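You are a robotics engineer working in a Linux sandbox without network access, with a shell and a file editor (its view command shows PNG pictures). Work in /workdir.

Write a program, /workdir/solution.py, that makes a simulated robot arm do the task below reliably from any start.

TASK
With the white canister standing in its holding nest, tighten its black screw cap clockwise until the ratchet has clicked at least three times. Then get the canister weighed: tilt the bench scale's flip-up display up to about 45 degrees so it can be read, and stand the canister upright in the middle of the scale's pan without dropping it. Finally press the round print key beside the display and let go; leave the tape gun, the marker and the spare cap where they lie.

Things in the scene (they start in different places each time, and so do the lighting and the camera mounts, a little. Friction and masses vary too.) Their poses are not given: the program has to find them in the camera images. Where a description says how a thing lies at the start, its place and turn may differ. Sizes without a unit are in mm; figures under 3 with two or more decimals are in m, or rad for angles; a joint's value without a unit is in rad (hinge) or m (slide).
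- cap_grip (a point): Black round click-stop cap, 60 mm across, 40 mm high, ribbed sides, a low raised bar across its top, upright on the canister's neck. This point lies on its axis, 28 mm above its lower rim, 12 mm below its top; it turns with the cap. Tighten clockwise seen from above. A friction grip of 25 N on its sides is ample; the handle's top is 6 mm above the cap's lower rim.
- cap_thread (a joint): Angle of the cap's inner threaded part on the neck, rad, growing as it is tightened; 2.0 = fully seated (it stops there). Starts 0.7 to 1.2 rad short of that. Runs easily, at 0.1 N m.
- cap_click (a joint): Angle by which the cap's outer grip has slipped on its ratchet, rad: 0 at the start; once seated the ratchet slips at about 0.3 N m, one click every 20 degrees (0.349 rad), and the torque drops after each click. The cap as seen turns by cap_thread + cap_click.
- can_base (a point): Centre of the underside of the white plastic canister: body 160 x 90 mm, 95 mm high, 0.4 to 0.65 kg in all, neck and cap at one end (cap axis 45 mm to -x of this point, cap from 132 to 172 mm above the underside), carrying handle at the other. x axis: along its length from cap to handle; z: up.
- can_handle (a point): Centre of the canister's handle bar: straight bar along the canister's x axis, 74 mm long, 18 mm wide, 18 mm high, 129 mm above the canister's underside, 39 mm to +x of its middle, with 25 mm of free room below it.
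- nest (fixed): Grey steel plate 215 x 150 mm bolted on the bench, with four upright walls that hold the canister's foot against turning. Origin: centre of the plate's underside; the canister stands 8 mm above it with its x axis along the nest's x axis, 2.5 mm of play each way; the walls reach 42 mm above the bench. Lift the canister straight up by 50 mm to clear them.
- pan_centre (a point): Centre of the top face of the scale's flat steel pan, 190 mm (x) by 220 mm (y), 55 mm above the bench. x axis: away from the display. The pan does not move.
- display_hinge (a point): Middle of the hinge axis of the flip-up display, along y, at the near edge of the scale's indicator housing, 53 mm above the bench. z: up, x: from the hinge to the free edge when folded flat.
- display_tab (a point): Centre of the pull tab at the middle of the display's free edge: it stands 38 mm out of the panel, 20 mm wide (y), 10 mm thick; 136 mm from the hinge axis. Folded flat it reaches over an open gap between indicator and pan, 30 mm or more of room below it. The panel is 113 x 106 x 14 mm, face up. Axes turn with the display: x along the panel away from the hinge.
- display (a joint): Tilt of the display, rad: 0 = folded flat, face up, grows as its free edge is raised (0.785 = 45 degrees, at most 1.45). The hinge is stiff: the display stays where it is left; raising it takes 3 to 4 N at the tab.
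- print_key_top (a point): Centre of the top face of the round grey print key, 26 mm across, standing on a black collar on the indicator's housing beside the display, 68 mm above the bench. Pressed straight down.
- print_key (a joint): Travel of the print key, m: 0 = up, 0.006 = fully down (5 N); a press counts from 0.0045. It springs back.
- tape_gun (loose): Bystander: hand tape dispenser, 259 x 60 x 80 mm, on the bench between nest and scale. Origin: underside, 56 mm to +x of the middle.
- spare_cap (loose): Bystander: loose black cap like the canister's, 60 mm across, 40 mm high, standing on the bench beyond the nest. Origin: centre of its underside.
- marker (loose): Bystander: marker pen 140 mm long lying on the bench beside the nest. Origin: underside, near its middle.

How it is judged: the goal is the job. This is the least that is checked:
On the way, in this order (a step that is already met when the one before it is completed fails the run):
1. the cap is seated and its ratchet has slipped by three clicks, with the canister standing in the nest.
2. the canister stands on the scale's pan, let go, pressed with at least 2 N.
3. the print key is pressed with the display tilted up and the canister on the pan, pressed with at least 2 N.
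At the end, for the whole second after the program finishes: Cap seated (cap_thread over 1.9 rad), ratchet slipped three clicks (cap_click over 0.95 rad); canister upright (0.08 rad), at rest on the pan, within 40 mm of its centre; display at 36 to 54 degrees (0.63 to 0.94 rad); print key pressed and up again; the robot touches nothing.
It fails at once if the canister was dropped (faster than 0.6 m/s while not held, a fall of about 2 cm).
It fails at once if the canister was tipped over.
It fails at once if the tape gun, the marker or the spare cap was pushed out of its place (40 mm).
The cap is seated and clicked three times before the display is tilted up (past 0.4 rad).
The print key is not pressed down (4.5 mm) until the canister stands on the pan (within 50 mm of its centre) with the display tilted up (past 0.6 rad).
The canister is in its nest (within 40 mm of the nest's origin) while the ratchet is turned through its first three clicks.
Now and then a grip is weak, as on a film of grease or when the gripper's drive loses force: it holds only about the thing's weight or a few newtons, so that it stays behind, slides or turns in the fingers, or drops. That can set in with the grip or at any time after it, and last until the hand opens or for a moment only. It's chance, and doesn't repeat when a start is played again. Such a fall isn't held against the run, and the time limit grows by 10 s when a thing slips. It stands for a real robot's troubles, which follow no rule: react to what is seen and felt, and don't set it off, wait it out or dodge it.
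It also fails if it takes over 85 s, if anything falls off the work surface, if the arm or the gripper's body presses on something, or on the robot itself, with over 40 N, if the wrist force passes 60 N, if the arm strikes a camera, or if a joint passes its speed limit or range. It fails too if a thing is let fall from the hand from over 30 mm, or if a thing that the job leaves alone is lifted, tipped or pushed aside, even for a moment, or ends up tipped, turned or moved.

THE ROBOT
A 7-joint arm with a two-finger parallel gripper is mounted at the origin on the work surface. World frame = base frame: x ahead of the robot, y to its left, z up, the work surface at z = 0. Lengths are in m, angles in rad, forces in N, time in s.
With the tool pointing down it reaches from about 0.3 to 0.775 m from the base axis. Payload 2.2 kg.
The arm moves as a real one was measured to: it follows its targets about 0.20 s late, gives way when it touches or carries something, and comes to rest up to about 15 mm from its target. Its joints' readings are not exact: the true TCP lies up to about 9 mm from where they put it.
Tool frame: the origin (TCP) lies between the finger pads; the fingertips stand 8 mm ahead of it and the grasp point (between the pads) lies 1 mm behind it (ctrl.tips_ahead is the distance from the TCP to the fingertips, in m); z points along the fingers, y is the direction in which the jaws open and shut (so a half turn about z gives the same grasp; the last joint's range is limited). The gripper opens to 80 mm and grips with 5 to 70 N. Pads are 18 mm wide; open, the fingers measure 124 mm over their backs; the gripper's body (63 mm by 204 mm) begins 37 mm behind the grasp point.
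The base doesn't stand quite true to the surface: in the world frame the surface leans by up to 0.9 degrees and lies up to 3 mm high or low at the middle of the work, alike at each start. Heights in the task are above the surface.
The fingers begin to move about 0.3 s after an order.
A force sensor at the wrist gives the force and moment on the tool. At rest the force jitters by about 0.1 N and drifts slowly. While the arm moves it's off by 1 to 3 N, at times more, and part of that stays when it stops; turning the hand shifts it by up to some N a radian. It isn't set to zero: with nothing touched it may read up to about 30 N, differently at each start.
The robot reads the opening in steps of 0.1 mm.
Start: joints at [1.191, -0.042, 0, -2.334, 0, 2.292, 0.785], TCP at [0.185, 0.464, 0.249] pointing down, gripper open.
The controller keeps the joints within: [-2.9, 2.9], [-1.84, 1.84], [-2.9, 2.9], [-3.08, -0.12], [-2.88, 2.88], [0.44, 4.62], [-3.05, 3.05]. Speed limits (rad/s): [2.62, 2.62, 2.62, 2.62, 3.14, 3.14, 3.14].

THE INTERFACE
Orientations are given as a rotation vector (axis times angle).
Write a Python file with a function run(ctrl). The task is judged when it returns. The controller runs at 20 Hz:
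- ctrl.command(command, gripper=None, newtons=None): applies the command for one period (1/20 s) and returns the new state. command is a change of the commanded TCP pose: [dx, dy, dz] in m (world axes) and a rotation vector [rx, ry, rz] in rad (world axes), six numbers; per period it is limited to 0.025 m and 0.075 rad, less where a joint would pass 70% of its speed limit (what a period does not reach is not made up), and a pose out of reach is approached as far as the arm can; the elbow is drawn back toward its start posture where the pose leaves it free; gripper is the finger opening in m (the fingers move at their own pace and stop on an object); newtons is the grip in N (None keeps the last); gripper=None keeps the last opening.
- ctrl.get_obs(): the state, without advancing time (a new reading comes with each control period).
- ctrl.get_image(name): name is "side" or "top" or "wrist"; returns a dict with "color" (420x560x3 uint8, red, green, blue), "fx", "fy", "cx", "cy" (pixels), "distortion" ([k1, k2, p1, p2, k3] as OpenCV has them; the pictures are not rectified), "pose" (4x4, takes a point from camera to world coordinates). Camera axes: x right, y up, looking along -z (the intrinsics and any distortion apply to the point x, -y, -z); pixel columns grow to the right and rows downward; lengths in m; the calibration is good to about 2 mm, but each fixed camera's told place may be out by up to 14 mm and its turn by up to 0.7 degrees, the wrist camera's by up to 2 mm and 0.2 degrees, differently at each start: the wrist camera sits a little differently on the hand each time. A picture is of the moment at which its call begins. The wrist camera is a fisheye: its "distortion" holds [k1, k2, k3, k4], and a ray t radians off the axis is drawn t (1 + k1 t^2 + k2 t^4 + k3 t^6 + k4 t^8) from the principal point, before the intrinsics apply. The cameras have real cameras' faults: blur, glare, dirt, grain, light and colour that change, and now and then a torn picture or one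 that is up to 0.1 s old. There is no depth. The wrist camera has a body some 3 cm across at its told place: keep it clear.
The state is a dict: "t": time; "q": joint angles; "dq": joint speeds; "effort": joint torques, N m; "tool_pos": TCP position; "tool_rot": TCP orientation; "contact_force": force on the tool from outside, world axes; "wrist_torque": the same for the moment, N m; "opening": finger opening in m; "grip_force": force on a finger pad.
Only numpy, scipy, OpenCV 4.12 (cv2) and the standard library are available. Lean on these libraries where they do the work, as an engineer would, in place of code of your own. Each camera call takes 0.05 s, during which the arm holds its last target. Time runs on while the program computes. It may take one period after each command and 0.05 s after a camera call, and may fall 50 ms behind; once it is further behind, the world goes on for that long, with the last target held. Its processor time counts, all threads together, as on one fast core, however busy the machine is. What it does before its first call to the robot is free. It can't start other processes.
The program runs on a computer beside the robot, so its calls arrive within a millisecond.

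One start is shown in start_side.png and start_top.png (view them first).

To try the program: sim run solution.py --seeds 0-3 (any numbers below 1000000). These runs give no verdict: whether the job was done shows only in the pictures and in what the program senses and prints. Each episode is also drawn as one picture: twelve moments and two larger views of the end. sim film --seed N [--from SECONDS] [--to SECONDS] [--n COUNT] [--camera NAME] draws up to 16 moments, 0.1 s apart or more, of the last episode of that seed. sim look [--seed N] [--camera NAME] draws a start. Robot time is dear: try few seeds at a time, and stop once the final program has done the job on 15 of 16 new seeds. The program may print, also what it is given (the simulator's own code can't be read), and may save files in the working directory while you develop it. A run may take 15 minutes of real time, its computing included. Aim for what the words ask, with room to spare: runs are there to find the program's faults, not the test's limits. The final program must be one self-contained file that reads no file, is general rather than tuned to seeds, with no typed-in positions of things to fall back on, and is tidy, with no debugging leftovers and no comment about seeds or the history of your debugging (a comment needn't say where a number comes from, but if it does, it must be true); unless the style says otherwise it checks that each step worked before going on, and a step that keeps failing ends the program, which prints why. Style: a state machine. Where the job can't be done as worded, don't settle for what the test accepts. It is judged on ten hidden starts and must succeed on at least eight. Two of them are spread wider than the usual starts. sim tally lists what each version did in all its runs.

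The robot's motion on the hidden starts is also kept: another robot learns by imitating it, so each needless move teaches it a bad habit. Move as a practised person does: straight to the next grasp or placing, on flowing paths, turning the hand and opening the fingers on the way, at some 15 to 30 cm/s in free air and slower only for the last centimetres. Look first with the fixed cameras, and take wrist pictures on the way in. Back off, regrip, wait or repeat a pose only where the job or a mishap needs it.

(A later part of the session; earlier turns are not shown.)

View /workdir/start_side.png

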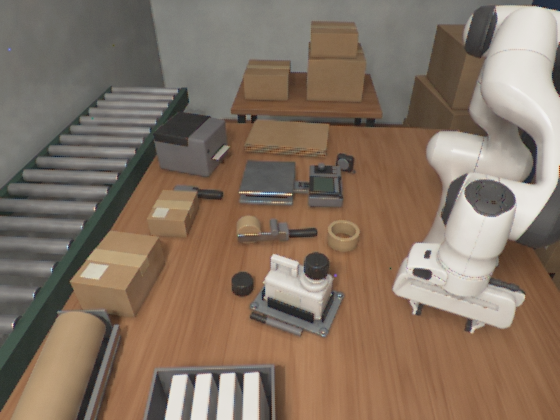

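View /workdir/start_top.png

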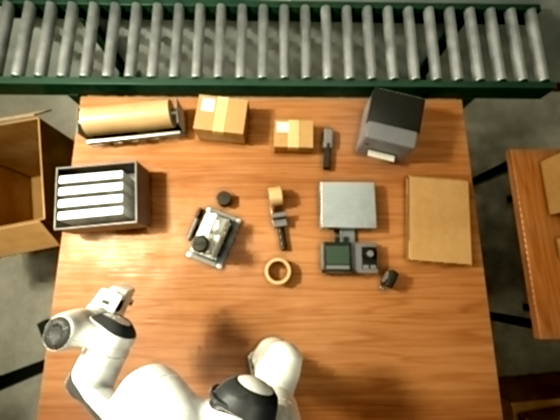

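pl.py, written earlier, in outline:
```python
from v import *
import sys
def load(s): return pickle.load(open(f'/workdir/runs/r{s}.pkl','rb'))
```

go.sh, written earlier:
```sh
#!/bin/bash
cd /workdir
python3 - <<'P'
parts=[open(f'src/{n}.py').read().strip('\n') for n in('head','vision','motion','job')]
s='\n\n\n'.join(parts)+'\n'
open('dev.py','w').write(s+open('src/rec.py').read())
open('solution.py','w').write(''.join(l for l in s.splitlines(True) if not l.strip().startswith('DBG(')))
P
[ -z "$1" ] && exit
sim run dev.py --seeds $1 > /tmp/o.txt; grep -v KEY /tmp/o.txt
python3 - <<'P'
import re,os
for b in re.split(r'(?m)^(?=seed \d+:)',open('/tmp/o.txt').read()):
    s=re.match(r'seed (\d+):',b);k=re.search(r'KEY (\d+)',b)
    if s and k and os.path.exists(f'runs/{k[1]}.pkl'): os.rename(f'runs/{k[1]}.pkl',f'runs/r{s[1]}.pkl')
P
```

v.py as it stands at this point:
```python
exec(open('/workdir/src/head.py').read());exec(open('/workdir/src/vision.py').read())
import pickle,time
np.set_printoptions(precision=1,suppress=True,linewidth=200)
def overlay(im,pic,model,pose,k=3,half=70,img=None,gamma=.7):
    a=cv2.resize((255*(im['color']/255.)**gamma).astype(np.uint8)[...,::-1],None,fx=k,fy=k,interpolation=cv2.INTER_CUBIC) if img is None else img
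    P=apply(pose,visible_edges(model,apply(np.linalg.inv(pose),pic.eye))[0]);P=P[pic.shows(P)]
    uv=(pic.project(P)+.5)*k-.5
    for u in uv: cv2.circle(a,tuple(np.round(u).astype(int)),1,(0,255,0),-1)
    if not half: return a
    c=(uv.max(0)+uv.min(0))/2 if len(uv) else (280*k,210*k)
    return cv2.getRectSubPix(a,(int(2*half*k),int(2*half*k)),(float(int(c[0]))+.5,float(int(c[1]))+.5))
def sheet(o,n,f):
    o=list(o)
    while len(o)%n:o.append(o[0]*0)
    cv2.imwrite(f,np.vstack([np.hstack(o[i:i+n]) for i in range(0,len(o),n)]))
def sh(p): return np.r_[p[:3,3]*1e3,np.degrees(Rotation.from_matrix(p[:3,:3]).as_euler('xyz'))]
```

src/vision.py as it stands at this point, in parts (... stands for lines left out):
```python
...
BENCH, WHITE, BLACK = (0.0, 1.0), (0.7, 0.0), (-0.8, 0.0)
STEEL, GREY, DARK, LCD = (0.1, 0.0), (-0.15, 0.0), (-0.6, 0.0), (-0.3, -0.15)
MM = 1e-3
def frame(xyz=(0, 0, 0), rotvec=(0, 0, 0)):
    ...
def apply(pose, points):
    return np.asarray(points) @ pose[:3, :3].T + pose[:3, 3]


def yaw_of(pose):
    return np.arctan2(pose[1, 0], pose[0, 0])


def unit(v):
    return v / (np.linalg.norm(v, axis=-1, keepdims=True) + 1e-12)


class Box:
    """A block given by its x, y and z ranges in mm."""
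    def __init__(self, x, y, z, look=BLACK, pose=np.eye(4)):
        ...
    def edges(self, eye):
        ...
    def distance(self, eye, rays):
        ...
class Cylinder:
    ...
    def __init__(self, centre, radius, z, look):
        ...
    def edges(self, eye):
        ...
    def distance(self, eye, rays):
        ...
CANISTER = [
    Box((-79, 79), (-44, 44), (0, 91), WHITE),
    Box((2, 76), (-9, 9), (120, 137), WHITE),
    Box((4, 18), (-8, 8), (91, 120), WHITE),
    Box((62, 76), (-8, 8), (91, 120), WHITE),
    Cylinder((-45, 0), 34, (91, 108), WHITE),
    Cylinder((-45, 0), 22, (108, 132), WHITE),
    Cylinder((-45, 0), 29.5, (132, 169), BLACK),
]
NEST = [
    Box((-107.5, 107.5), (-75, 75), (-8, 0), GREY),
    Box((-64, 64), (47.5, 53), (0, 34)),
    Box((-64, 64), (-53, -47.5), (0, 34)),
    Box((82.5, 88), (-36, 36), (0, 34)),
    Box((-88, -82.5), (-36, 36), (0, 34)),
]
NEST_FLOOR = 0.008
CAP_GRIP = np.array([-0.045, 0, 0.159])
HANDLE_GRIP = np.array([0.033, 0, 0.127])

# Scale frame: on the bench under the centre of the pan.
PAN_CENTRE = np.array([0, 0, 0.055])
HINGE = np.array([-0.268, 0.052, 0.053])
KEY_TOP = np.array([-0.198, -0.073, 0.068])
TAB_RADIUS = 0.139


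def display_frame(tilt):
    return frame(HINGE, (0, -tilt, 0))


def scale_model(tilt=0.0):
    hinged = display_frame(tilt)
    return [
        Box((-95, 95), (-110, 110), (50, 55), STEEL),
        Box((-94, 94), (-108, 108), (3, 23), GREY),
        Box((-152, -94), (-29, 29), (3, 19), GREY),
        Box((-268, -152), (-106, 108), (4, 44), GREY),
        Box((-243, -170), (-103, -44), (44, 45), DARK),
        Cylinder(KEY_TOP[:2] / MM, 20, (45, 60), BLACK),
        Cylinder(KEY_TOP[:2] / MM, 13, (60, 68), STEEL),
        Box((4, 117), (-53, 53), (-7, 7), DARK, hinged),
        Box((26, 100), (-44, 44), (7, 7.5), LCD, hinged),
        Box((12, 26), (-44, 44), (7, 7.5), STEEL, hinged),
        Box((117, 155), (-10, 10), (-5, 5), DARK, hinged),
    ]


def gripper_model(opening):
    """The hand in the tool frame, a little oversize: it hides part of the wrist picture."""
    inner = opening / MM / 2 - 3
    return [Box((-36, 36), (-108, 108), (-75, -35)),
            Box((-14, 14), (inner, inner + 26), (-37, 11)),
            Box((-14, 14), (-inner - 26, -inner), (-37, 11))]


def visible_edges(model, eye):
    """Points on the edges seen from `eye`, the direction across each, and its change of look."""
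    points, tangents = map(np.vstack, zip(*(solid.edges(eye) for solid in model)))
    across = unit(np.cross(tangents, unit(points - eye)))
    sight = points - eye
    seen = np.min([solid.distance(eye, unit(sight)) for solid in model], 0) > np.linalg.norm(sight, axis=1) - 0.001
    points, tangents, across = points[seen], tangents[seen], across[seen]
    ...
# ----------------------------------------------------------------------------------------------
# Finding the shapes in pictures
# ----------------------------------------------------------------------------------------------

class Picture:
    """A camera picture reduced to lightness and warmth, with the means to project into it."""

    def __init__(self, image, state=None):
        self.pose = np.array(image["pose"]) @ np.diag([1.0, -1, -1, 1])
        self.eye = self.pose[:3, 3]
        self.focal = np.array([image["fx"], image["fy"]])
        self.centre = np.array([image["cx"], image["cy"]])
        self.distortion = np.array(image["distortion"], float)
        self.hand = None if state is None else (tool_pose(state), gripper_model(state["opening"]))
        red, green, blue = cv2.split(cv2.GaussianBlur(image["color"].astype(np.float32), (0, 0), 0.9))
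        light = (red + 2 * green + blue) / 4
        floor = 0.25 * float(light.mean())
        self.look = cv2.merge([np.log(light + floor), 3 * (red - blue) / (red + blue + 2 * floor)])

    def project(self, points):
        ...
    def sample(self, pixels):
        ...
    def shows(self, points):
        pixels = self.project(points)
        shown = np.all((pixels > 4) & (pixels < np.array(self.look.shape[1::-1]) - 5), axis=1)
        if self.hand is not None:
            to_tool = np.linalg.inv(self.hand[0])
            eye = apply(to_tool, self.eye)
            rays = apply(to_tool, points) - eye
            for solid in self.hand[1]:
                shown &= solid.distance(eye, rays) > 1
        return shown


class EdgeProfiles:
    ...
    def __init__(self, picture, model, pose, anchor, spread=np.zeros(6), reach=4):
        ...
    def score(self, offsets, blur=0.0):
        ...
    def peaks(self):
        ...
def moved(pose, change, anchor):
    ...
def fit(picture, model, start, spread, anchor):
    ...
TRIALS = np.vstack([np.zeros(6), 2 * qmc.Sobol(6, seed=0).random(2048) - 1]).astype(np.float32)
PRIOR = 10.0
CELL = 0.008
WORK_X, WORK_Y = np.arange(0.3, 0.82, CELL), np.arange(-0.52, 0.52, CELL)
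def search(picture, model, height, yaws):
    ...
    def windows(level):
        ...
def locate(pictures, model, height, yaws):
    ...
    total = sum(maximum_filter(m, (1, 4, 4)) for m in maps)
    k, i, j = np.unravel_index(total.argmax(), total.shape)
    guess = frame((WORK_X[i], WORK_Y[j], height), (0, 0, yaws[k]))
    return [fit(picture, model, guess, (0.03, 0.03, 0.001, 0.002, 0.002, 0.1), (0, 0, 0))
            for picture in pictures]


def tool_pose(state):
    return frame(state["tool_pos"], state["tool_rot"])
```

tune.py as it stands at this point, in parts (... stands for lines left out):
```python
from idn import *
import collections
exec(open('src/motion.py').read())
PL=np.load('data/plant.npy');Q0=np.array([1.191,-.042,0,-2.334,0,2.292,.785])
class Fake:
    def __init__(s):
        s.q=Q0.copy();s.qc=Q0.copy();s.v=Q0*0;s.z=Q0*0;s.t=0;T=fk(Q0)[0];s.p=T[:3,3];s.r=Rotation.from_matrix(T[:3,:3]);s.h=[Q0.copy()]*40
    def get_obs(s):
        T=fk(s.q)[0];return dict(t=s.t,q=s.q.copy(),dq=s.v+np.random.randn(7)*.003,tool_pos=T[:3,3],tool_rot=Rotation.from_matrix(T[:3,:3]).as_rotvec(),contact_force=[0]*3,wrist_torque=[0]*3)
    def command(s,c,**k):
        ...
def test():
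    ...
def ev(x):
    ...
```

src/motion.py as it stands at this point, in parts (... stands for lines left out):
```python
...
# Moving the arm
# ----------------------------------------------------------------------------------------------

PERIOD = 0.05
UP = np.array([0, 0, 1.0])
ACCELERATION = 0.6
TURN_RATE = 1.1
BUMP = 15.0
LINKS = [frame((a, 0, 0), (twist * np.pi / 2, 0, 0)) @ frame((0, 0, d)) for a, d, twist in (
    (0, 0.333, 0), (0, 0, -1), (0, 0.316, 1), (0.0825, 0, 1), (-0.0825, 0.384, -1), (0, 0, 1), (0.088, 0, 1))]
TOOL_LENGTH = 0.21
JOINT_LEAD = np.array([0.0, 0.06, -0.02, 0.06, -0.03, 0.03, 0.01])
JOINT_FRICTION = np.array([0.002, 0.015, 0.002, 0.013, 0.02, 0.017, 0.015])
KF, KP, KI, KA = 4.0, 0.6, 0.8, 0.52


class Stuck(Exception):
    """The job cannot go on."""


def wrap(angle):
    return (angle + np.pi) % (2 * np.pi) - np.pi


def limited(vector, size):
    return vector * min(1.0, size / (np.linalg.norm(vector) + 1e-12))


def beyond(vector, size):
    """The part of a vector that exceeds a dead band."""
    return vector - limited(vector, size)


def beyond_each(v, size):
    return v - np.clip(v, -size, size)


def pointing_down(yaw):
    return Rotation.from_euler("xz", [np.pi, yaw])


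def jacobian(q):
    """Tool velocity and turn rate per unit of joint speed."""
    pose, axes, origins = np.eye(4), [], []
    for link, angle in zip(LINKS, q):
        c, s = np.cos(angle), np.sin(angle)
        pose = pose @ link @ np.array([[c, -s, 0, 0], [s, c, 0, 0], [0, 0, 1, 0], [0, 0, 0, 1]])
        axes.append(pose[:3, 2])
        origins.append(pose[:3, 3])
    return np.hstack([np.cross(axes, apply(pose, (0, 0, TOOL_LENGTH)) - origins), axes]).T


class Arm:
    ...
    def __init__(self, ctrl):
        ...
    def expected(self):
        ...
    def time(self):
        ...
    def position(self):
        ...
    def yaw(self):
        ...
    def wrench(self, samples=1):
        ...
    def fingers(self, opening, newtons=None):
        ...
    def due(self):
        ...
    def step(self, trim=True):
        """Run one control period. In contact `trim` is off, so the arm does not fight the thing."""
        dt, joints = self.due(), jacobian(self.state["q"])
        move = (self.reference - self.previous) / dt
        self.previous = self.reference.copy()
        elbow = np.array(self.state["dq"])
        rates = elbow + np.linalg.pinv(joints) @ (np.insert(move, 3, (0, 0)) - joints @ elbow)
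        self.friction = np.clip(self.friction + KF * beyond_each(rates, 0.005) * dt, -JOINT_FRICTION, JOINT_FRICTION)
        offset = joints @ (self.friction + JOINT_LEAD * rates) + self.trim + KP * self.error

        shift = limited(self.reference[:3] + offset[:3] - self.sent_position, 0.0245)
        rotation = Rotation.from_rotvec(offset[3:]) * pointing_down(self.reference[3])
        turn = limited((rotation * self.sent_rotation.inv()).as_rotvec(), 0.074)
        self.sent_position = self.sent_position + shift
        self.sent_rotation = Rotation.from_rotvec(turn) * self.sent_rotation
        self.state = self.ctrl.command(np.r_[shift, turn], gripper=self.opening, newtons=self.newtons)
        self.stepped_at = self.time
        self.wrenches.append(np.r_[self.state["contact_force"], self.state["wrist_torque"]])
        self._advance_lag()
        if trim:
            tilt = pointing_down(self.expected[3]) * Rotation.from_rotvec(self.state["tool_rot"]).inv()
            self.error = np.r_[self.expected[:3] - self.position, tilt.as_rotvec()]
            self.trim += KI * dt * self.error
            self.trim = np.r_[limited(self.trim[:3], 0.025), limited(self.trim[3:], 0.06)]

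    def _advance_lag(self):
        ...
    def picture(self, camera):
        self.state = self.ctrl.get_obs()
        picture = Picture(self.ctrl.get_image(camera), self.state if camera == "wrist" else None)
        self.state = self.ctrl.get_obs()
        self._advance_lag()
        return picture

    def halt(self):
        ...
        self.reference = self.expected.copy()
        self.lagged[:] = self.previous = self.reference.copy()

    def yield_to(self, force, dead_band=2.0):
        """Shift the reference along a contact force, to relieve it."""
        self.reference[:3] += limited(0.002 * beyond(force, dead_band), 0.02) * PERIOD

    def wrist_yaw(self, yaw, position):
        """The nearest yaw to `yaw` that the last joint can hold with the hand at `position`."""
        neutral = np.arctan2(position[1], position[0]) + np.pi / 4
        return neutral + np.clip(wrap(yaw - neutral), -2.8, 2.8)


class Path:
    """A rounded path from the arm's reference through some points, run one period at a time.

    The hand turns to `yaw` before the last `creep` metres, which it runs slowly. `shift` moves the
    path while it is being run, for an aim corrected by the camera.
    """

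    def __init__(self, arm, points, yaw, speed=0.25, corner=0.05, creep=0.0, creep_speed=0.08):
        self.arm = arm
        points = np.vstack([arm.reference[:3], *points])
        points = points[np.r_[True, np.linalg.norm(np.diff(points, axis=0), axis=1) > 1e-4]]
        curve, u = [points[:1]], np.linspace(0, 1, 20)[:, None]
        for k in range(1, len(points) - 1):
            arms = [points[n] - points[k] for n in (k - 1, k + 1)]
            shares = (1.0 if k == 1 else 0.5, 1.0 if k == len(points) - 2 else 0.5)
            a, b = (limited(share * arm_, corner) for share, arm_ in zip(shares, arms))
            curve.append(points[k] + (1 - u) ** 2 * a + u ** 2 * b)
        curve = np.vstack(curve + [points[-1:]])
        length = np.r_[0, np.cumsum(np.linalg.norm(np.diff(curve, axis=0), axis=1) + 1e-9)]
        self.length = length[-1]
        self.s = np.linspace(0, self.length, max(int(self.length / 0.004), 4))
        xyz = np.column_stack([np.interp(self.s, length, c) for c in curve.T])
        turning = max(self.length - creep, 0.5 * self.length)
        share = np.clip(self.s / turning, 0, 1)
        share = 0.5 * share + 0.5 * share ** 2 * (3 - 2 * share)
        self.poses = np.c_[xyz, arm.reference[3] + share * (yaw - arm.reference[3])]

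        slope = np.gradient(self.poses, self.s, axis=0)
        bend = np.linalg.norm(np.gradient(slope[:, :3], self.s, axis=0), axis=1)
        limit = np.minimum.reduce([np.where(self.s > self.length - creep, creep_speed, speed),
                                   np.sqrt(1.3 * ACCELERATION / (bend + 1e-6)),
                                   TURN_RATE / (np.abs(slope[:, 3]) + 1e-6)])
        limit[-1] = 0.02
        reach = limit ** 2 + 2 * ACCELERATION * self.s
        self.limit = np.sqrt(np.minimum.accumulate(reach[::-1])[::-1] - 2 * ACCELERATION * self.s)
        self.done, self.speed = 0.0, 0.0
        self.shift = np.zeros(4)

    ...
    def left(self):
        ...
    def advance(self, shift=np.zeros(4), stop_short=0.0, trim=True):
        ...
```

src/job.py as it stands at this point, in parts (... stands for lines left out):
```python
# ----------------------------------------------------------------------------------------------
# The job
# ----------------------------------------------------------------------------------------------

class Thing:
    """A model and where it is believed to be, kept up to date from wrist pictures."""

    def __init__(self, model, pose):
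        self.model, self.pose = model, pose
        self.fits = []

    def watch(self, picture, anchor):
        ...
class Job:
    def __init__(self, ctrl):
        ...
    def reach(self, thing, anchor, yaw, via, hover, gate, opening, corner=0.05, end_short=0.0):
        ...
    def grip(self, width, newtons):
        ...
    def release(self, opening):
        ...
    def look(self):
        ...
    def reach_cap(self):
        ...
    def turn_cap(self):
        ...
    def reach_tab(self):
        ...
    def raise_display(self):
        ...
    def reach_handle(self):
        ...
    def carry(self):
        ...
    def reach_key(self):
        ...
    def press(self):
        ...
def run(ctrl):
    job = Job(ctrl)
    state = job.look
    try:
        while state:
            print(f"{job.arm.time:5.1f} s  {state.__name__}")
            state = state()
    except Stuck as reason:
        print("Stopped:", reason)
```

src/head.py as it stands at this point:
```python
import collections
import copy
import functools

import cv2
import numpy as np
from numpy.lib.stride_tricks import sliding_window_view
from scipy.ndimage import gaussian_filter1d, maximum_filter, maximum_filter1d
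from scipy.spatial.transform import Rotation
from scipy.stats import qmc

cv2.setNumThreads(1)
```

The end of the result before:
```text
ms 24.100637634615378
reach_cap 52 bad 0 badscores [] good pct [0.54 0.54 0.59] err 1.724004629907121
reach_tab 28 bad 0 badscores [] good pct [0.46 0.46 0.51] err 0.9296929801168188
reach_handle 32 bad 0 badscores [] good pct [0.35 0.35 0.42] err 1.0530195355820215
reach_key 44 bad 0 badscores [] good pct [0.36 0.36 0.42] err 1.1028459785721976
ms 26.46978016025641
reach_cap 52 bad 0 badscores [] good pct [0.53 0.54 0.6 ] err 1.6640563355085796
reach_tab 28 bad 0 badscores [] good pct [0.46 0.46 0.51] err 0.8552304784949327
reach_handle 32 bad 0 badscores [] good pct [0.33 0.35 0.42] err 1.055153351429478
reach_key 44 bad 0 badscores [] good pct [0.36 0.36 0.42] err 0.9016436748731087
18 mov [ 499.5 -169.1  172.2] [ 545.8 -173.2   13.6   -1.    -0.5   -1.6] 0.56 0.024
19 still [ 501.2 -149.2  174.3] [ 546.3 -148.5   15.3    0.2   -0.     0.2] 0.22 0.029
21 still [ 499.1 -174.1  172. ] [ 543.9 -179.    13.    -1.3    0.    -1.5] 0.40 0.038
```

```bash
cd /workdir; cat > t4.py <<'E'
from v import *
log,ims=pickle.load(open('data/survey1.pkl','rb'))
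k,st,im=ims[19];p=Picture(im,st);m=CANISTER+NEST
q,s=fit(p,m,frame((.546,-.172,.013),(0,0,-.025)),(.004,.004,.004,.015,.015,.02),HANDLE_GRIP);print(sh(q),s)
rng=np.random.default_rng(0)
print(sorted(round(fit(p,m,moved(q,rng.uniform(-1,1,6)*[.02,.02,.01,.01,.01,.03],HANDLE_GRIP),(.03,.03,.012,.015,.015,.05),HANDLE_GRIP)[1],2) for _ in range(30)))
E
python3 t4.py
```

```text
[ 546.2 -172.4   12.6   -0.6   -0.1   -1.5] 0.47973354430943554
[0.43, 0.44, 0.44, 0.44, 0.44, 0.44, 0.45, 0.48, 0.48, 0.48, 0.48, 0.49, 0.49, 0.49, 0.49, 0.49, 0.49, 0.49, 0.49, 0.49, 0.49, 0.49, 0.49, 0.49, 0.49, 0.49, 0.49, 0.49, 0.49, 0.49]
```

```bash
cd /workdir; python3 - <<'E'
s=open('src/vision.py').read()
a=s.index("def display_frame");b=s.index("def gripper_model")
s=s[:a]+'''def display_frame(tilt):
    return frame(HINGE, (0, -tilt, 0))


def tab_point(tilt):
    return apply(display_frame(tilt), (TAB_RADIUS, 0, 0))


def display_model(tilt):
    hinged = display_frame(tilt)
    return [
        Box((4, 117), (-53, 53), (-7, 7), DARK, hinged),
        Box((26, 100), (-44, 44), (7, 7.5), LCD, hinged),
        Box((12, 26), (-44, 44), (7, 7.5), STEEL, hinged),
        Box((117, 155), (-10, 10), (-5, 5), DARK, hinged),
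    ]


SCALE = [
    Box((-95, 95), (-110, 110), (50, 55), STEEL),
    Box((-94, 94), (-108, 108), (3, 23), GREY),
    Box((-152, -94), (-29, 29), (3, 19), GREY),
    Box((-268, -152), (-106, 108), (4, 44), GREY),
    Box((-243, -170), (-103, -44), (44, 45), DARK),
    Cylinder(KEY_TOP[:2] / MM, 20, (45, 60), BLACK),
    Cylinder(KEY_TOP[:2] / MM, 13, (60, 68), STEEL),
]
FLAT_DISPLAY = display_model(0.0)


'''+s[b:]
s=s.replace('''def tool_pose(state):
    return frame(state["tool_pos"], state["tool_rot"])
''','''def read_tilt(picture, scale):
    """The display's tilt in a picture of the scale at pose `scale`, and the match at that tilt."""
    tilts, matches = np.arange(0, 1.4, 0.05), []
    for tilt in tilts:
        pose = scale @ display_frame(tilt) @ frame(-HINGE)
        edges = EdgeProfiles(picture, FLAT_DISPLAY, pose, HINGE, reach=5)
        matches.append(edges.score(np.zeros(edges.count), 1.2) * min(edges.count / 60, 1) if edges.count else 0)
    return tilts[np.argmax(matches)], max(matches)
''').replace("def unit(v):",'''def tool_pose(state):
    return frame(state["tool_pos"], state["tool_rot"])


def unit(v):''').replace("def __init__(self, image, state=None):","def __init__(self, image, state):").replace('''        self.hand = None if state is None else (tool_pose(state), gripper_model(state["opening"]))
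''','''        self.to_tool, self.gripper = np.linalg.inv(tool_pose(state)), gripper_model(state["opening"])
''')
a=s.index("        if self.hand is not None");b=s.index("        return shown")
s=s[:a]+'''        eye = apply(self.to_tool, self.eye)
        for solid in self.gripper:
            shown &= solid.distance(eye, apply(self.to_tool, points) - eye) > 1
'''+s[b:]
s=s.replace("[-0.045, 0, 0.159]","[-0.045, 0, 0.160]").replace("[0.033, 0, 0.127]","[0.032, 0, 0.127]").replace("it hides part of the wrist picture","it hides part of each picture")
open('src/vision.py','w').write(s)

s=open('src/motion.py').read()
s=s.replace('''Picture(self.ctrl.get_image(camera), self.state if camera == "wrist" else None)''','Picture(self.ctrl.get_image(camera), self.state)')
s=s.replace('''class Stuck(Exception):
    """The job cannot go on."""


''','').replace("BUMP = 15.0\n","").replace("KF, KP, KI, KA = 4.0, 0.6, 0.8, 0.52\n","").replace("KF * beyond_each(rates, 0.005) * dt","4 * moving * dt").replace("KP *","0.6 *").replace("KI *","0.8 *").replace("KA *","0.52 *").replace("def beyond_each(v, size):\n    return v - np.clip(v, -size, size)\n\n\n","").replace("        self.friction = np.clip(","        moving = rates - np.clip(rates, -0.005, 0.005)\n        self.friction = np.clip(")
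a=s.index("    def wrist_yaw");b=s.index("\n\nclass Path")
s=s[:a].rstrip()+"\n"+s[b:]
s=s.replace("def jacobian(q):",'''def neutral_yaw(position):
    """The hand's yaw, near enough, with the last joint in the middle of its range."""
    return np.arctan2(position[1], position[0]) + np.pi / 4


def within_wrist(yaw, position):
    """The nearest yaw to `yaw` that the last joint can hold with the hand at `position`."""
    return neutral_yaw(position) + np.clip(wrap(yaw - neutral_yaw(position)), -2.7, 2.7)


def jacobian(q):''')
s=s.replace("creep=0.0, creep_speed=0.08):","creep=0.0, creep_speed=0.1, end_speed=0.02):").replace("limit[-1] = 0.02","limit[-1] = end_speed")
s+='''
    def run(self, trim=True):
        while self.left > 1e-4:
            self.advance(self.shift, trim=trim)

    def brake(self):
        """Come to a stop along the path."""
        stop_short = max(self.left - self.speed ** 2 / (2 * ACCELERATION), 0.0)
        while self.left - stop_short > 1e-4:
            self.advance(self.shift, stop_short)
'''
open('src/motion.py','w').write(s)
E
cat > src/job.py <<'E'
# ----------------------------------------------------------------------------------------------
# The job
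# ----------------------------------------------------------------------------------------------

GOOD_MATCH = 0.27
CLICK = np.radians(20)
READING_TILT = np.radians(45)
CAP_WIDTH, TAB_WIDTH, HANDLE_WIDTH = 0.06, 0.02, 0.018
CARRY_HEIGHT = 0.13     # of the canister's underside: clears the tape gun even if the canister sags
FULL_REACH = 0.75
TRIES = 4


class Stuck(Exception):
    """The job cannot go on."""


class Thing:
    """A model and where it is believed to be, kept up to date from wrist pictures."""

    def __init__(self, model, pose):
        self.model, self.pose = model, pose
        self.fits = []

    def watch(self, picture, anchor):
        """Fit the picture. The median of the last three fits stands, so one stale picture does no harm."""
        steady = len(self.fits) > 1 and np.ptp([apply(f, anchor) for f in self.fits[-2:]], axis=0).max() < 0.005
        spread = (0.015, 0.015, 0.01, 0.015, 0.015, 0.03) if steady else (0.03, 0.03, 0.012, 0.015, 0.015, 0.05)
        level = frame(apply(self.pose, anchor), (0, 0, yaw_of(self.pose)))
        pose, match = fit(picture, self.model, level @ frame(-anchor), spread, anchor)
        DBG('watch', len(self.model), picture.eye, apply(pose, anchor), pose, match)
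        if match > GOOD_MATCH:
            self.fits.append(pose)
            recent = self.fits[-3:] if len(self.fits) > 2 else self.fits[-1:]
            offsets = np.linalg.inv(level) @ recent @ frame(anchor)
            turns = Rotation.from_matrix(offsets[:, :3, :3]).as_rotvec()
            self.pose = level @ frame(np.median(offsets[:, :3, 3], 0), np.median(turns, 0)) @ frame(-anchor)


def mean_pose(found):
    """The level pose that the fixed cameras agree on, or None if neither shows the thing."""
    best, match = max(found, key=lambda item: item[1])
    if match < 0.33:
        return None
    good = [pose for pose, m in found if m > 0.6 * match and np.linalg.norm((pose - best)[:3, 3]) < 0.06]
    mean = np.mean(good, 0)
    return frame(mean[:3, 3], (0, 0, yaw_of(mean)))


def hang(pitch):
    """Where the hand is, from its upright place, when the canister rests on a bottom edge at this pitch."""
    lever = HANDLE_GRIP - (0.08 * np.sign(pitch), 0, 0)
    return Rotation.from_rotvec((0, pitch, 0)).apply(lever) - lever


class Job:
    """The state machine: each state is a method that returns the next state."""

    def __init__(self, ctrl):
        self.arm = Arm(ctrl)
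        self.tips_ahead = ctrl.tips_ahead
        self.canister = self.scale = None
        self.side_error = np.zeros(3)       # how far off the side camera places things
        self.unloaded = np.zeros(6)         # the force sensor's reading just before the last grip
        self.clicks, self.tilt, self.pitch = 0, 0.0, 0.0
        self.setbacks = collections.Counter()

    def retry(self, state, why):
        print(f"         {why}")
        self.setbacks[why] += 1
        if self.setbacks[why] >= TRIES:
            raise Stuck(f"{why}, {TRIES} times")
        return state

    # ---- skills ----

    def reach(self, thing, anchor, yaw, opening, rise, hover, gate, check=None, end_speed=0.02):
        """Rise, cross over and come down on a point of a thing, steered by wrist pictures on the way in.

        The last `gate` metres are run only once the hand is lined up. `check` is a distance and a test
        of the last step, made that far along the way. Returns None, or what went wrong.
        """
        arm = self.arm
        goal, heading = apply(thing.pose, anchor), yaw_of(thing.pose)
        if np.linalg.norm((goal - arm.position)[:2]) < 0.03:
            points = [goal + (gate + 0.03) * UP, goal]
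        else:
            points = [arm.reference[:3] + rise * UP, goal + hover * UP, goal]
        path = Path(arm, points, within_wrist(yaw, goal), corner=0.07, creep=gate, end_speed=end_speed)
        thing.fits, rest, lined_up, waited = [], arm.wrench(), False, 0
        for tick in itertools.count():
            if path.done > 0.035:
                arm.fingers(opening)
            if check and path.done > check[0]:
                if not check[1]():
                    path.brake()
                    return "undone"
                check = None
            elif 0.01 < path.left < hover + 0.17 and tick % 2 == 0:
                thing.watch(arm.picture("wrist"), anchor)
            shift = np.r_[apply(thing.pose, anchor) - goal, wrap(yaw_of(thing.pose) - heading)]
            if path.left > 0.9 * gate:
                miss = (arm.position - arm.expected[:3] + (path.shift - shift)[:3])[:2]
                lined_up = len(thing.fits) >= 3 and np.linalg.norm(miss) < 0.008
            path.advance(shift, 0.0 if lined_up else gate)
            waited += path.speed < 0.005
            if np.linalg.norm((arm.wrench(2) - rest)[:3]) > 14:
                arm.halt()
                self.rise(0.04)
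                return "bumped"
            if waited > 25:
                return "not seen"
            if path.left < 1e-4:
                return None

    def rise(self, height):
        Path(self.arm, [self.arm.reference[:3] + height * UP], self.arm.reference[3]).run()

    def grip(self, width, newtons):
        """Close the fingers. True if they stop on something `width` wide."""
        arm = self.arm
        arm.fingers(0.0, newtons)
        for _ in range(6):
            arm.step()
        self.unloaded = arm.wrench(2)
        for _ in range(30):
            before = arm.state["opening"]
            arm.step(trim=before > width + 0.006)
            if before - arm.state["opening"] < 0.0004 and before < width + 0.004:
                break
        DBG('grip', arm.state['opening'], arm.state['grip_force'], arm.wrench() - self.unloaded)
        return abs(arm.state["opening"] - width) < 0.004

    def release(self, opening):
        """Open the fingers, waiting only until they are off the thing."""
        arm = self.arm
        clear = min(arm.state["opening"] + 0.004, opening - 0.002)
        arm.fingers(opening)
        for _ in range(20):
            arm.step(trim=False)
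            if arm.state["opening"] > clear:
                return
        raise Stuck("the fingers do not open")

    def load(self, samples=1):
        return self.arm.wrench(samples) - self.unloaded

    def set_tilt(self, tilt):
        self.tilt = tilt
        self.scale.model = SCALE + display_model(tilt)

    def see_tilt(self):
        """The display's tilt from a wrist picture, or None if it is not clearly seen."""
        picture = self.arm.picture("wrist")
        pose, match = fit(picture, SCALE, self.scale.pose, (0.02, 0.02, 0.012, 0.015, 0.015, 0.03), HINGE)
        tilt, clarity = read_tilt(picture, pose)
        DBG('tilt', tilt, clarity, match, self.tilt, pose)
        return tilt if match > GOOD_MATCH and clarity > 0.2 else None

    def see_from_side(self, pose):
        """The canister as the side camera shows it, near `pose`; None if it is not clearly seen."""
        pose, match = fit(self.arm.picture("side"), CANISTER, frame(self.side_error) @ pose,
                          (0.02, 0.02, 0.008, 0.02, 0.22, 0.04), HANDLE_GRIP)
        DBG('side', np.degrees(Rotation.from_matrix(pose[:3, :3]).as_euler('xyz')), pose[:3, 3] * 1e3, round(match, 2))
        return frame(-self.side_error) @ pose if match > 0.3 else None

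    def display_is_up(self):
        """Called on the way out; a bad reading counts only if a second picture bears it out."""
        for _ in range(2):
            tilt = self.see_tilt()
            if tilt is None or abs(tilt - READING_TILT) < 0.12:
                return True
        self.set_tilt(tilt)
        return False

    def canister_is_on_pan(self):
        """Called on the way out: does a camera show the canister upright in the middle of the pan?"""
        pose, match = fit(self.arm.picture("wrist"), CANISTER, self.canister.pose,
                          (0.02, 0.02, 0.01, 0.03, 0.05, 0.05), HANDLE_GRIP)
        DBG('onpan', (np.linalg.inv(self.scale.pose) @ pose)[:3, 3] * 1e3, np.arccos(pose[2, 2]), match)
        if match < GOOD_MATCH or not self.stands_on_pan(pose):
            pose = self.see_from_side(self.canister.pose)
        return pose is not None and self.stands_on_pan(pose)

    def stands_on_pan(self, pose):
        offset = pose[:3, 3] - apply(self.scale.pose, PAN_CENTRE)
        return np.linalg.norm(offset[:2]) < 0.028 and abs(offset[2]) < 0.02 and pose[2, 2] > np.cos(0.1)

    def place_on_pan(self):
        """The canister's pose on the pan: square to the scale, unless the hand could not reach that far."""
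        centre, now = apply(self.scale.pose, PAN_CENTRE), yaw_of(self.canister.pose)
        square = now + wrap(2 * (yaw_of(self.scale.pose) - now)) / 2
        centre[:2] = centre[:2] - limited(beyond(centre[:2], FULL_REACH - 0.02), 0.015)
        places = [frame(centre, (0, 0, square + turn)) for turn in sorted(np.linspace(-1.5, 1.5, 13), key=abs)]
        return min(places, key=lambda place: max(np.hypot(*apply(place, HANDLE_GRIP)[:2]), FULL_REACH))

    # ---- states ----

    def look(self):
        pictures = [self.arm.picture("top"), self.arm.picture("side")]
        canisters = locate(pictures, CANISTER + NEST, NEST_FLOOR, np.radians(np.arange(-180, 180, 12)))
        scales = locate(pictures, SCALE + FLAT_DISPLAY, 0.0, np.radians(np.arange(-40, 41, 5)))
        DBG('locate', canisters + scales)
        canister, scale = mean_pose(canisters), mean_pose(scales)
        self.arm.step()
        if canister is None or scale is None:
            return self.retry(self.look, "the fixed cameras do not show both canister and scale")
        self.canister, self.scale = Thing(CANISTER + NEST, canister), Thing(SCALE + FLAT_DISPLAY, scale)
        self.side_view = canisters[1][0][:3, 3] if canisters[1][1] > 0.33 else canister[:3, 3]
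        return self.reach_cap

    def reach_cap(self):
        self.wound_up = neutral_yaw(apply(self.canister.pose, CAP_GRIP)) + 0.5
        trouble = self.reach(self.canister, CAP_GRIP, self.wound_up, 0.08, rise=0.0, hover=0.1, gate=0.032)
        if trouble:
            return self.retry(self.reach_cap, f"cap {trouble}")
        self.side_error = self.side_view - self.canister.pose[:3, 3]
        return self.grip_cap

    def grip_cap(self):
        if self.grip(CAP_WIDTH, 30):
            return self.turn_cap
        self.release(0.08)
        return self.retry(self.reach_cap, "the fingers missed the cap")

    def turn_cap(self):
        """Turn until three clicks are felt: a click is a torque peak one ratchet pitch after the last."""
        arm = self.arm
        start, last_peak, rate = arm.yaw, None, 0.0
        torques = collections.deque([self.load()[5]], maxlen=4)
        while self.clicks < 3:
            rate = min(rate + 0.25, 1.0)
            self.turn_hand(rate)
            turned, torque = start - arm.yaw, self.load()[5]
            if torque > min(torques) + 0.27 and (last_peak is None or turned > last_peak + 0.6 * CLICK):
                self.clicks += last_peak is not None and turned < last_peak + 1.45 * CLICK
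                last_peak = turned
                DBG('peak', round(turned, 2), round(torque - min(torques), 2), self.clicks)
            torques.append(torque)
            overdue = 1.3 + 1.3 * CLICK if last_peak is None else last_peak + 2.3 * CLICK
            if self.clicks < 3 and (turned > overdue or arm.state["q"][6] > 2.6):
                return self.retry(self.regrip_cap, "the ratchet's clicks were not felt")
        arm.fingers(0.08)
        for rate in (0.6, 0.3):
            self.turn_hand(rate)
        self.release(0.08)
        return self.reach_tab

    def turn_hand(self, rate):
        self.arm.reference[3] -= rate * PERIOD
        self.arm.yield_to(self.load(2)[:3], 3.0)
        self.arm.step(trim=False)

    def regrip_cap(self):
        arm = self.arm
        self.release(0.08)
        while arm.reference[3] < self.wound_up:
            arm.reference[3] += 1.3 * PERIOD
            arm.step()
        return self.grip_cap

    def reach_tab(self):
        trouble = self.reach(self.scale, tab_point(self.tilt) - MM * UP, yaw_of(self.scale.pose), 0.045,
                             rise=0.065, hover=0.1, gate=0.025)
        if trouble:
            return self.retry(self.reach_tab, f"display tab {trouble}")
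        if self.grip(TAB_WIDTH, 20):
            return self.raise_display
        return self.retry(self.find_tab, "the fingers missed the display's tab")

    def raise_display(self):
        """Draw the tab along its arc, letting it pivot between the pads."""
        arm = self.arm
        end = READING_TILT + 0.02 * np.sign(READING_TILT - self.tilt)
        arc = apply(self.scale.pose, [tab_point(tilt) for tilt in np.linspace(self.tilt, end, 9)])
        hinge = arm.position + apply(self.scale.pose, HINGE) - arc[0]
        path = Path(arm, arc[1:] - arc[0] + arm.reference[:3], arm.reference[3], speed=0.11)
        held = True
        while held and path.left > 1e-4:
            path.advance()
            held = arm.state["opening"] > TAB_WIDTH - 0.005 and np.linalg.norm(self.load(2)[:3]) < 25
        if held:
            self.release(0.045)
        else:
            arm.halt()
        x, _, z = (arm.position - hinge) @ self.scale.pose[:3, :3]
        self.set_tilt(np.arctan2(z, x))
        DBG('felt tilt', self.tilt)
        if held and abs(self.tilt - READING_TILT) < 0.1:
            return self.reach_handle
        return self.retry(self.find_tab, "the display's tab slipped")

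    def find_tab(self):
        self.release(0.045)
        self.rise(0.05)
        for _ in range(TRIES):
            tilt = self.see_tilt()
            if tilt is not None:
                self.set_tilt(tilt)
                break
        return self.reach_handle if tilt is not None and abs(tilt - READING_TILT) < 0.06 else self.reach_tab

    def reach_handle(self):
        handle = apply(self.canister.pose, HANDLE_GRIP)
        outward = neutral_yaw(handle) - 0.4
        yaw = yaw_of(self.canister.pose)
        yaw += np.pi * (abs(wrap(yaw - outward)) > 2.1)
        from_display = np.linalg.norm(self.arm.position - apply(self.scale.pose, tab_point(self.tilt))) < 0.03
        trouble = self.reach(self.canister, HANDLE_GRIP, yaw, 0.045, rise=0.07 * from_display, hover=0.1, gate=0.025,
                             check=(0.13, self.display_is_up) if from_display else None)
        if trouble == "undone":
            return self.retry(self.reach_tab, "the display is not at its reading angle")
        if trouble:
            return self.retry(self.find_canister, f"handle {trouble}")
        if self.grip(HANDLE_WIDTH, 55):
            return self.carry
        self.release(0.045)
        return self.retry(self.reach_handle, "the fingers missed the handle")

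    def carry(self):
        """Lift the canister and bring it down to the pan, watching from the side whether it turns in the grip."""
        arm, place = self.arm, self.place_on_pan()
        start, goal = arm.reference[:3].copy(), apply(place, HANDLE_GRIP)
        turn = wrap(yaw_of(place) - yaw_of(self.canister.pose))
        height = max(start[2], goal[2]) + 0.025
        if np.linalg.norm((goal - start)[:2]) > 0.1:
            track = np.linspace(self.canister.pose[:3, 3], place[:3, 3], 20)
            over_display = np.linalg.norm((track - apply(self.scale.pose, tab_point(self.tilt)))[:, :2], axis=1).min() < 0.125
            height = goal[2] - PAN_CENTRE[2] + CARRY_HEIGHT + 0.06 * over_display
        points = [np.r_[start[:2], height], np.r_[goal[:2], height], goal]
        path = Path(arm, points, within_wrist(arm.reference[3] + turn, goal), speed=0.22, corner=0.055,
                    creep=0.022, creep_speed=0.06, end_speed=0.05, straight=min(0.07, height - start[2]))
        to_canister = yaw_of(self.canister.pose) - arm.yaw
        pitches, self.pitch = collections.deque([0.0] * 3, maxlen=3), 0.0
        for tick in itertools.count():
            level = frame(arm.position, (0, 0, arm.yaw + to_canister))
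            if tick % 3 == 2 and path.done > 0.06 and path.left > 0.01:
                seen = self.see_from_side(level @ frame(rotvec=(0, pitches[-1], 0)) @ frame(-HANDLE_GRIP))
                if seen is not None:
                    pitches.append(-np.arcsin(seen[2, 0]))
                if self.pitch or abs(np.median(pitches)) > 0.1:
                    self.pitch = np.median(pitches)
                    arm.fingers(0.0, 70)
            path.advance(np.r_[level[:3, :3] @ hang(self.pitch), 0])
            if arm.state["opening"] < HANDLE_WIDTH - 0.006:
                path.brake()
                self.release(0.045)
                stayed = path.done < 0.12 and self.canister.model is not CANISTER
                return self.retry(self.reach_handle if stayed else self.find_canister, "the handle slipped out")
            if np.linalg.norm(self.load(2)[:3]) > 25:
                arm.halt()
                raise Stuck("the canister is caught on something")
            if path.left < 1e-4 or path.left < 0.03 and self.load(2)[2] > 2:
                break
        self.canister = Thing(CANISTER, frame(place[:3, 3], (0, 0, arm.reference[3] + to_canister)))
        return self.roll_upright if abs(self.pitch) > 0.06 else self.set_down

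    def roll_upright(self):
        """The canister hangs askew: rest its low edge on the pan and let it pivot down in a loose grip."""
        arm = self.arm
        print(f"         the canister turned {np.degrees(self.pitch):.0f} degrees in the grip")
        self.lower(self.load(4)[2] + 2.5, 0.012)
        arm.fingers(0.0, 8)
        arc = [self.canister.pose[:3, :3] @ (hang(p) - hang(self.pitch)) for p in np.linspace(self.pitch, 0, 6)]
        Path(arm, arm.reference[:3] + arc[1:], arm.reference[3], speed=0.06).run(trim=False)
        return self.set_down

    def lower(self, force, depth, speed=0.05):
        """Go down until something bears on the hand with `force`. True if that is within `depth`."""
        arm = self.arm
        for _ in range(int(depth / speed / PERIOD)):
            if self.load(2)[2] > force:
                arm.halt()
                return True
            arm.reference[2] -= speed * PERIOD
            arm.step()
        return False

    def set_down(self):
        if not self.lower(1.5, 0.045):
            raise Stuck("the pan was not felt under the canister")
        DBG('landed', (self.arm.position - apply(self.canister.pose, HANDLE_GRIP)) * 1e3)
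        self.release(0.04)
        self.canister.pose[:3, 3] += self.arm.position - apply(self.canister.pose, HANDLE_GRIP)
        self.canister.pose[2, 3] = apply(self.scale.pose, PAN_CENTRE)[2]
        return self.reach_key

    def find_canister(self):
        """Draw back, so that the fixed cameras have a clear view, and look for it on the bench and the pan."""
        arm = self.arm
        here = arm.reference[:3]
        back = np.r_[limited(here[:2], max(np.hypot(*here[:2]) - 0.15, 0.35)), 0.3]
        Path(arm, [np.r_[here[:2], max(here[2], 0.28)], back], arm.reference[3]).run()
        pictures = [arm.picture("top"), arm.picture("side")]
        found = max((locate(pictures, CANISTER, height, np.radians(np.arange(-180, 180, 12)))
                     for height in (NEST_FLOOR / 2, PAN_CENTRE[2])), key=lambda f: sum(match for _, match in f))
        DBG('locate', found)
        pose = mean_pose(found)
        arm.step()
        if pose is None:
            return self.retry(self.find_canister, "the canister is not seen standing anywhere")
        self.canister = Thing(CANISTER, pose)
        return self.reach_handle

    def reach_key(self):
        """Come to the key with the hand's body turned clear of both the display and the canister."""
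        from_canister = np.linalg.norm(self.arm.position - apply(self.canister.pose, HANDLE_GRIP)) < 0.04
        trouble = self.reach(self.scale, KEY_TOP + (self.tips_ahead + 0.006) * UP, yaw_of(self.scale.pose) - 1.2, 0.0,
                             rise=0.095 * from_canister, hover=0.18, gate=0.02, end_speed=0.03,
                             check=(0.085, self.canister_is_on_pan) if from_canister else None)
        if trouble == "undone":
            return self.retry(self.find_canister, "the canister does not stand in the middle of the pan")
        if trouble:
            return self.retry(self.reach_key, f"print key {trouble}")
        return self.press_key

    def press_key(self):
        """Press until the key bottoms out, which must be about its travel below where its top was seen."""
        arm = self.arm
        self.unloaded = arm.wrench(4)
        bottomed = self.lower(8.5, 0.045, speed=0.03)
        tips = arm.position - self.tips_ahead * UP - apply(self.scale.pose, KEY_TOP)
        DBG('key', tips * 1e3, self.load())
        self.rise(0.06)
        if bottomed and np.linalg.norm(tips[:2]) < 0.01 and -0.012 < tips[2] < -0.002:
            return self.finish
        return self.retry(self.reach_key, "the print key did not go down")

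    def finish(self):
        print("Done: cap clicked tight, display up, canister on the pan, print key pressed.")


def run(ctrl):
    job = Job(ctrl)
    state = job.look
    try:
        while state:
            print(f"{job.arm.time:5.1f} s  {state.__name__}")
            state = state()
    except Stuck as reason:
        print(f"Stopped: {reason}.")
E
sed -i 's/^import functools/import functools\nimport itertools/' src/head.py
python3 - <<'E'
s=open('/workdir/src/motion.py').read()
s=s.replace("end_speed=0.02):","end_speed=0.02,\n                 straight=0.0):").replace("""        turning = max(self.length - creep, 0.5 * self.length)
        share = np.clip(self.s / turning, 0, 1)""","""        share = np.clip((self.s - straight) / max(self.length - creep - straight, 0.2 * self.length), 0, 1)""")
open('/workdir/src/motion.py','w').write(s)
s=open('/workdir/src/job.py').read()
s=s.replace("creep=gate, end_speed=end_speed)","creep=gate, end_speed=end_speed,\n                    straight=0.4 * rise)")
open('/workdir/src/job.py','w').write(s)
E
cat > sm.py <<'E'
from pl import *
np.set_printoptions(precision=2)
for s in sys.argv[1:]:
    print('==',s);W={};last=None;side=[];pk=[]
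    for l in load(s):
        if l[0]=='step': last=l
        if l[0]!='dbg': continue
        a=l[1]
        if a[0]=='watch': W.setdefault(last[5],[]).append((a[3],a[5]))
        elif a[0]=='locate': print(' loc',[round(m,2) for p,m in a[1]],[sh(p)[[0,1,5]].round() for p,m in a[1][::2]])
        elif a[0]=='side': side.append('%.0f(%.2f)'%(a[1][1],a[3]))
        elif a[0]=='peak': pk.append(tuple(map(float,a[1:3])))
        elif a[0]=='tilt': print('  tilt',np.array(a[1:5]))
        elif a[0]=='grip': print('  grip %.1f %.0f'%(a[1]*1e3,a[2]),a[3][:3],end='')
        else: print('  ',*a,end='')
    print('\n  peaks',pk,'\n  side',*side)
    for k,w in W.items(): print('  ',k,len(w),'match %.2f..%.2f last %.2f'%(min(x[1] for x in w),max(x[1] for x in w),w[-1][1]),'spread',np.ptp([x[0] for x in w[-3:]],axis=0)*1e3)
E
./go.sh 1-2; python3 sm.py 1 2; python3 pl.py 1 >/dev/null
```

View /tmp/a.png

```text
seed 1: ran (26.36 s, 0.51 s of it while the program computed)
  peaks (forces smoothed over 0.04 s; joint_speed as a share of its limit): {'wrist_N': 18.15, 'joint_speed': 0.42}
  printed:
      0.1 s  look
      0.7 s  reach_cap
      4.4 s  grip_cap
      5.0 s  turn_cap
      8.0 s  reach_tab
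     11.7 s  raise_display
     13.3 s  reach_handle
     17.1 s  carry
     20.5 s  set_down
     21.0 s  reach_key
     23.4 s  press_key
     25.1 s  finish
    Done: cap clicked tight, display up, canister on the pan, print key pressed.
seed 2: ran (23.9 s, 0.8 s of it while the program computed)
  peaks (forces smoothed over 0.04 s; joint_speed as a share of its limit): {'wrist_N': 16.84, 'joint_speed': 0.38}
  printed:
      0.1 s  look
      0.9 s  reach_cap
      3.7 s  grip_cap
      4.3 s  turn_cap
      7.1 s  reach_tab
     10.4 s  raise_display
     12.1 s  reach_handle
     15.1 s  carry
     18.1 s  set_down
     18.7 s  reach_key
     21.1 s  press_key
     22.6 s  finish
    Done: cap clicked tight, display up, canister on the pan, print key pressed.
seed 1 drawn, picture: /workdir/pics/film_30_1.png
seed 2 drawn, picture: /workdir/pics/film_30_2.png
2 run
== 1
 loc [0.61, 0.57, 0.63, 0.56] [array([ 530., -148.,   -1.]), array([609., 293.,   9.])]
  grip 59.0 30 [-1.2   1.12  0.26]  grip 19.8 20 [ 0.87 -2.67  0.91]   felt tilt 0.7945453512882108  tilt [0.7  0.15 0.53 0.79]
  grip 17.7 55 [-0.68  1.75  4.35]   landed [-0.49 -3.67  2.98]   onpan [19.39  0.82 61.65] 0.010993099270778394 0.3477943001723871   key [ 1.83 -0.7  -8.66] [-10.11  -4.01  14.1   -0.96   2.27   0.  ]
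  peaks [(1.27, 0.39), (1.57, 0.37), (1.97, 0.49), (2.32, 0.53)] 
  side -2(0.60) -3(0.65) -1(0.64) 2(0.53) -1(0.61) -1(0.60) 1(0.61) 1(0.60) 1(0.54) -0(0.56) -0(0.41) 1(0.39) 2(0.42) 4(0.36)
   reach_cap/reach 9 match 0.43..0.59 last 0.54 spread [0.73 1.91 1.55]
   reach_tab/reach 8 match 0.41..0.52 last 0.49 spread [0.81 0.55 1.28]
   reach_handle/reach 8 match 0.36..0.53 last 0.44 spread [ 3.34  4.83 12.4 ]
   reach_key/reach 10 match 0.36..0.57 last 0.36 spread [1.17 3.56 0.52]
== 2
 loc [0.58, 0.6, 0.59, 0.61] [array([627., 193.,  -1.]), array([ 656., -170.,   -9.])]
  grip 59.0 30 [-1.29  0.08  3.59]  grip 20.0 20 [0.97 2.72 0.89]   felt tilt 0.7974371672967713  tilt [0.8  0.14 0.53 0.8 ]
  grip 17.7 55 [-0.65  0.82  1.43]   landed [-0.16  2.91 -0.09]   onpan [17.76 -2.7  58.86] 0.008019040553311426 0.29618473294415054   key [-4.23  1.19 -7.95] [-7.4   2.08 13.88  0.63  1.56  0.04]
  peaks [(1.08, 0.29), (1.43, 0.48), (1.78, 0.49), (2.13, 0.45)] 
  side -2(0.47) -5(0.53) -3(0.54) -2(0.50) -2(0.55) -2(0.56) -3(0.57) -4(0.55) -2(0.59) -3(0.59) -3(0.60) -1(0.62)
   reach_cap/reach 9 match 0.50..0.60 last 0.52 spread [0.76 1.04 1.33]
   reach_tab/reach 11 match 0.43..0.51 last 0.49 spread [0.42 0.44 0.16]
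   reach_handle/reach 8 match 0.32..0.39 last 0.32 spread [1.72 4.65 3.18]
   reach_key/reach 10 match 0.33..0.43 last 0.33 spread [0.12 2.44 1.63]
```

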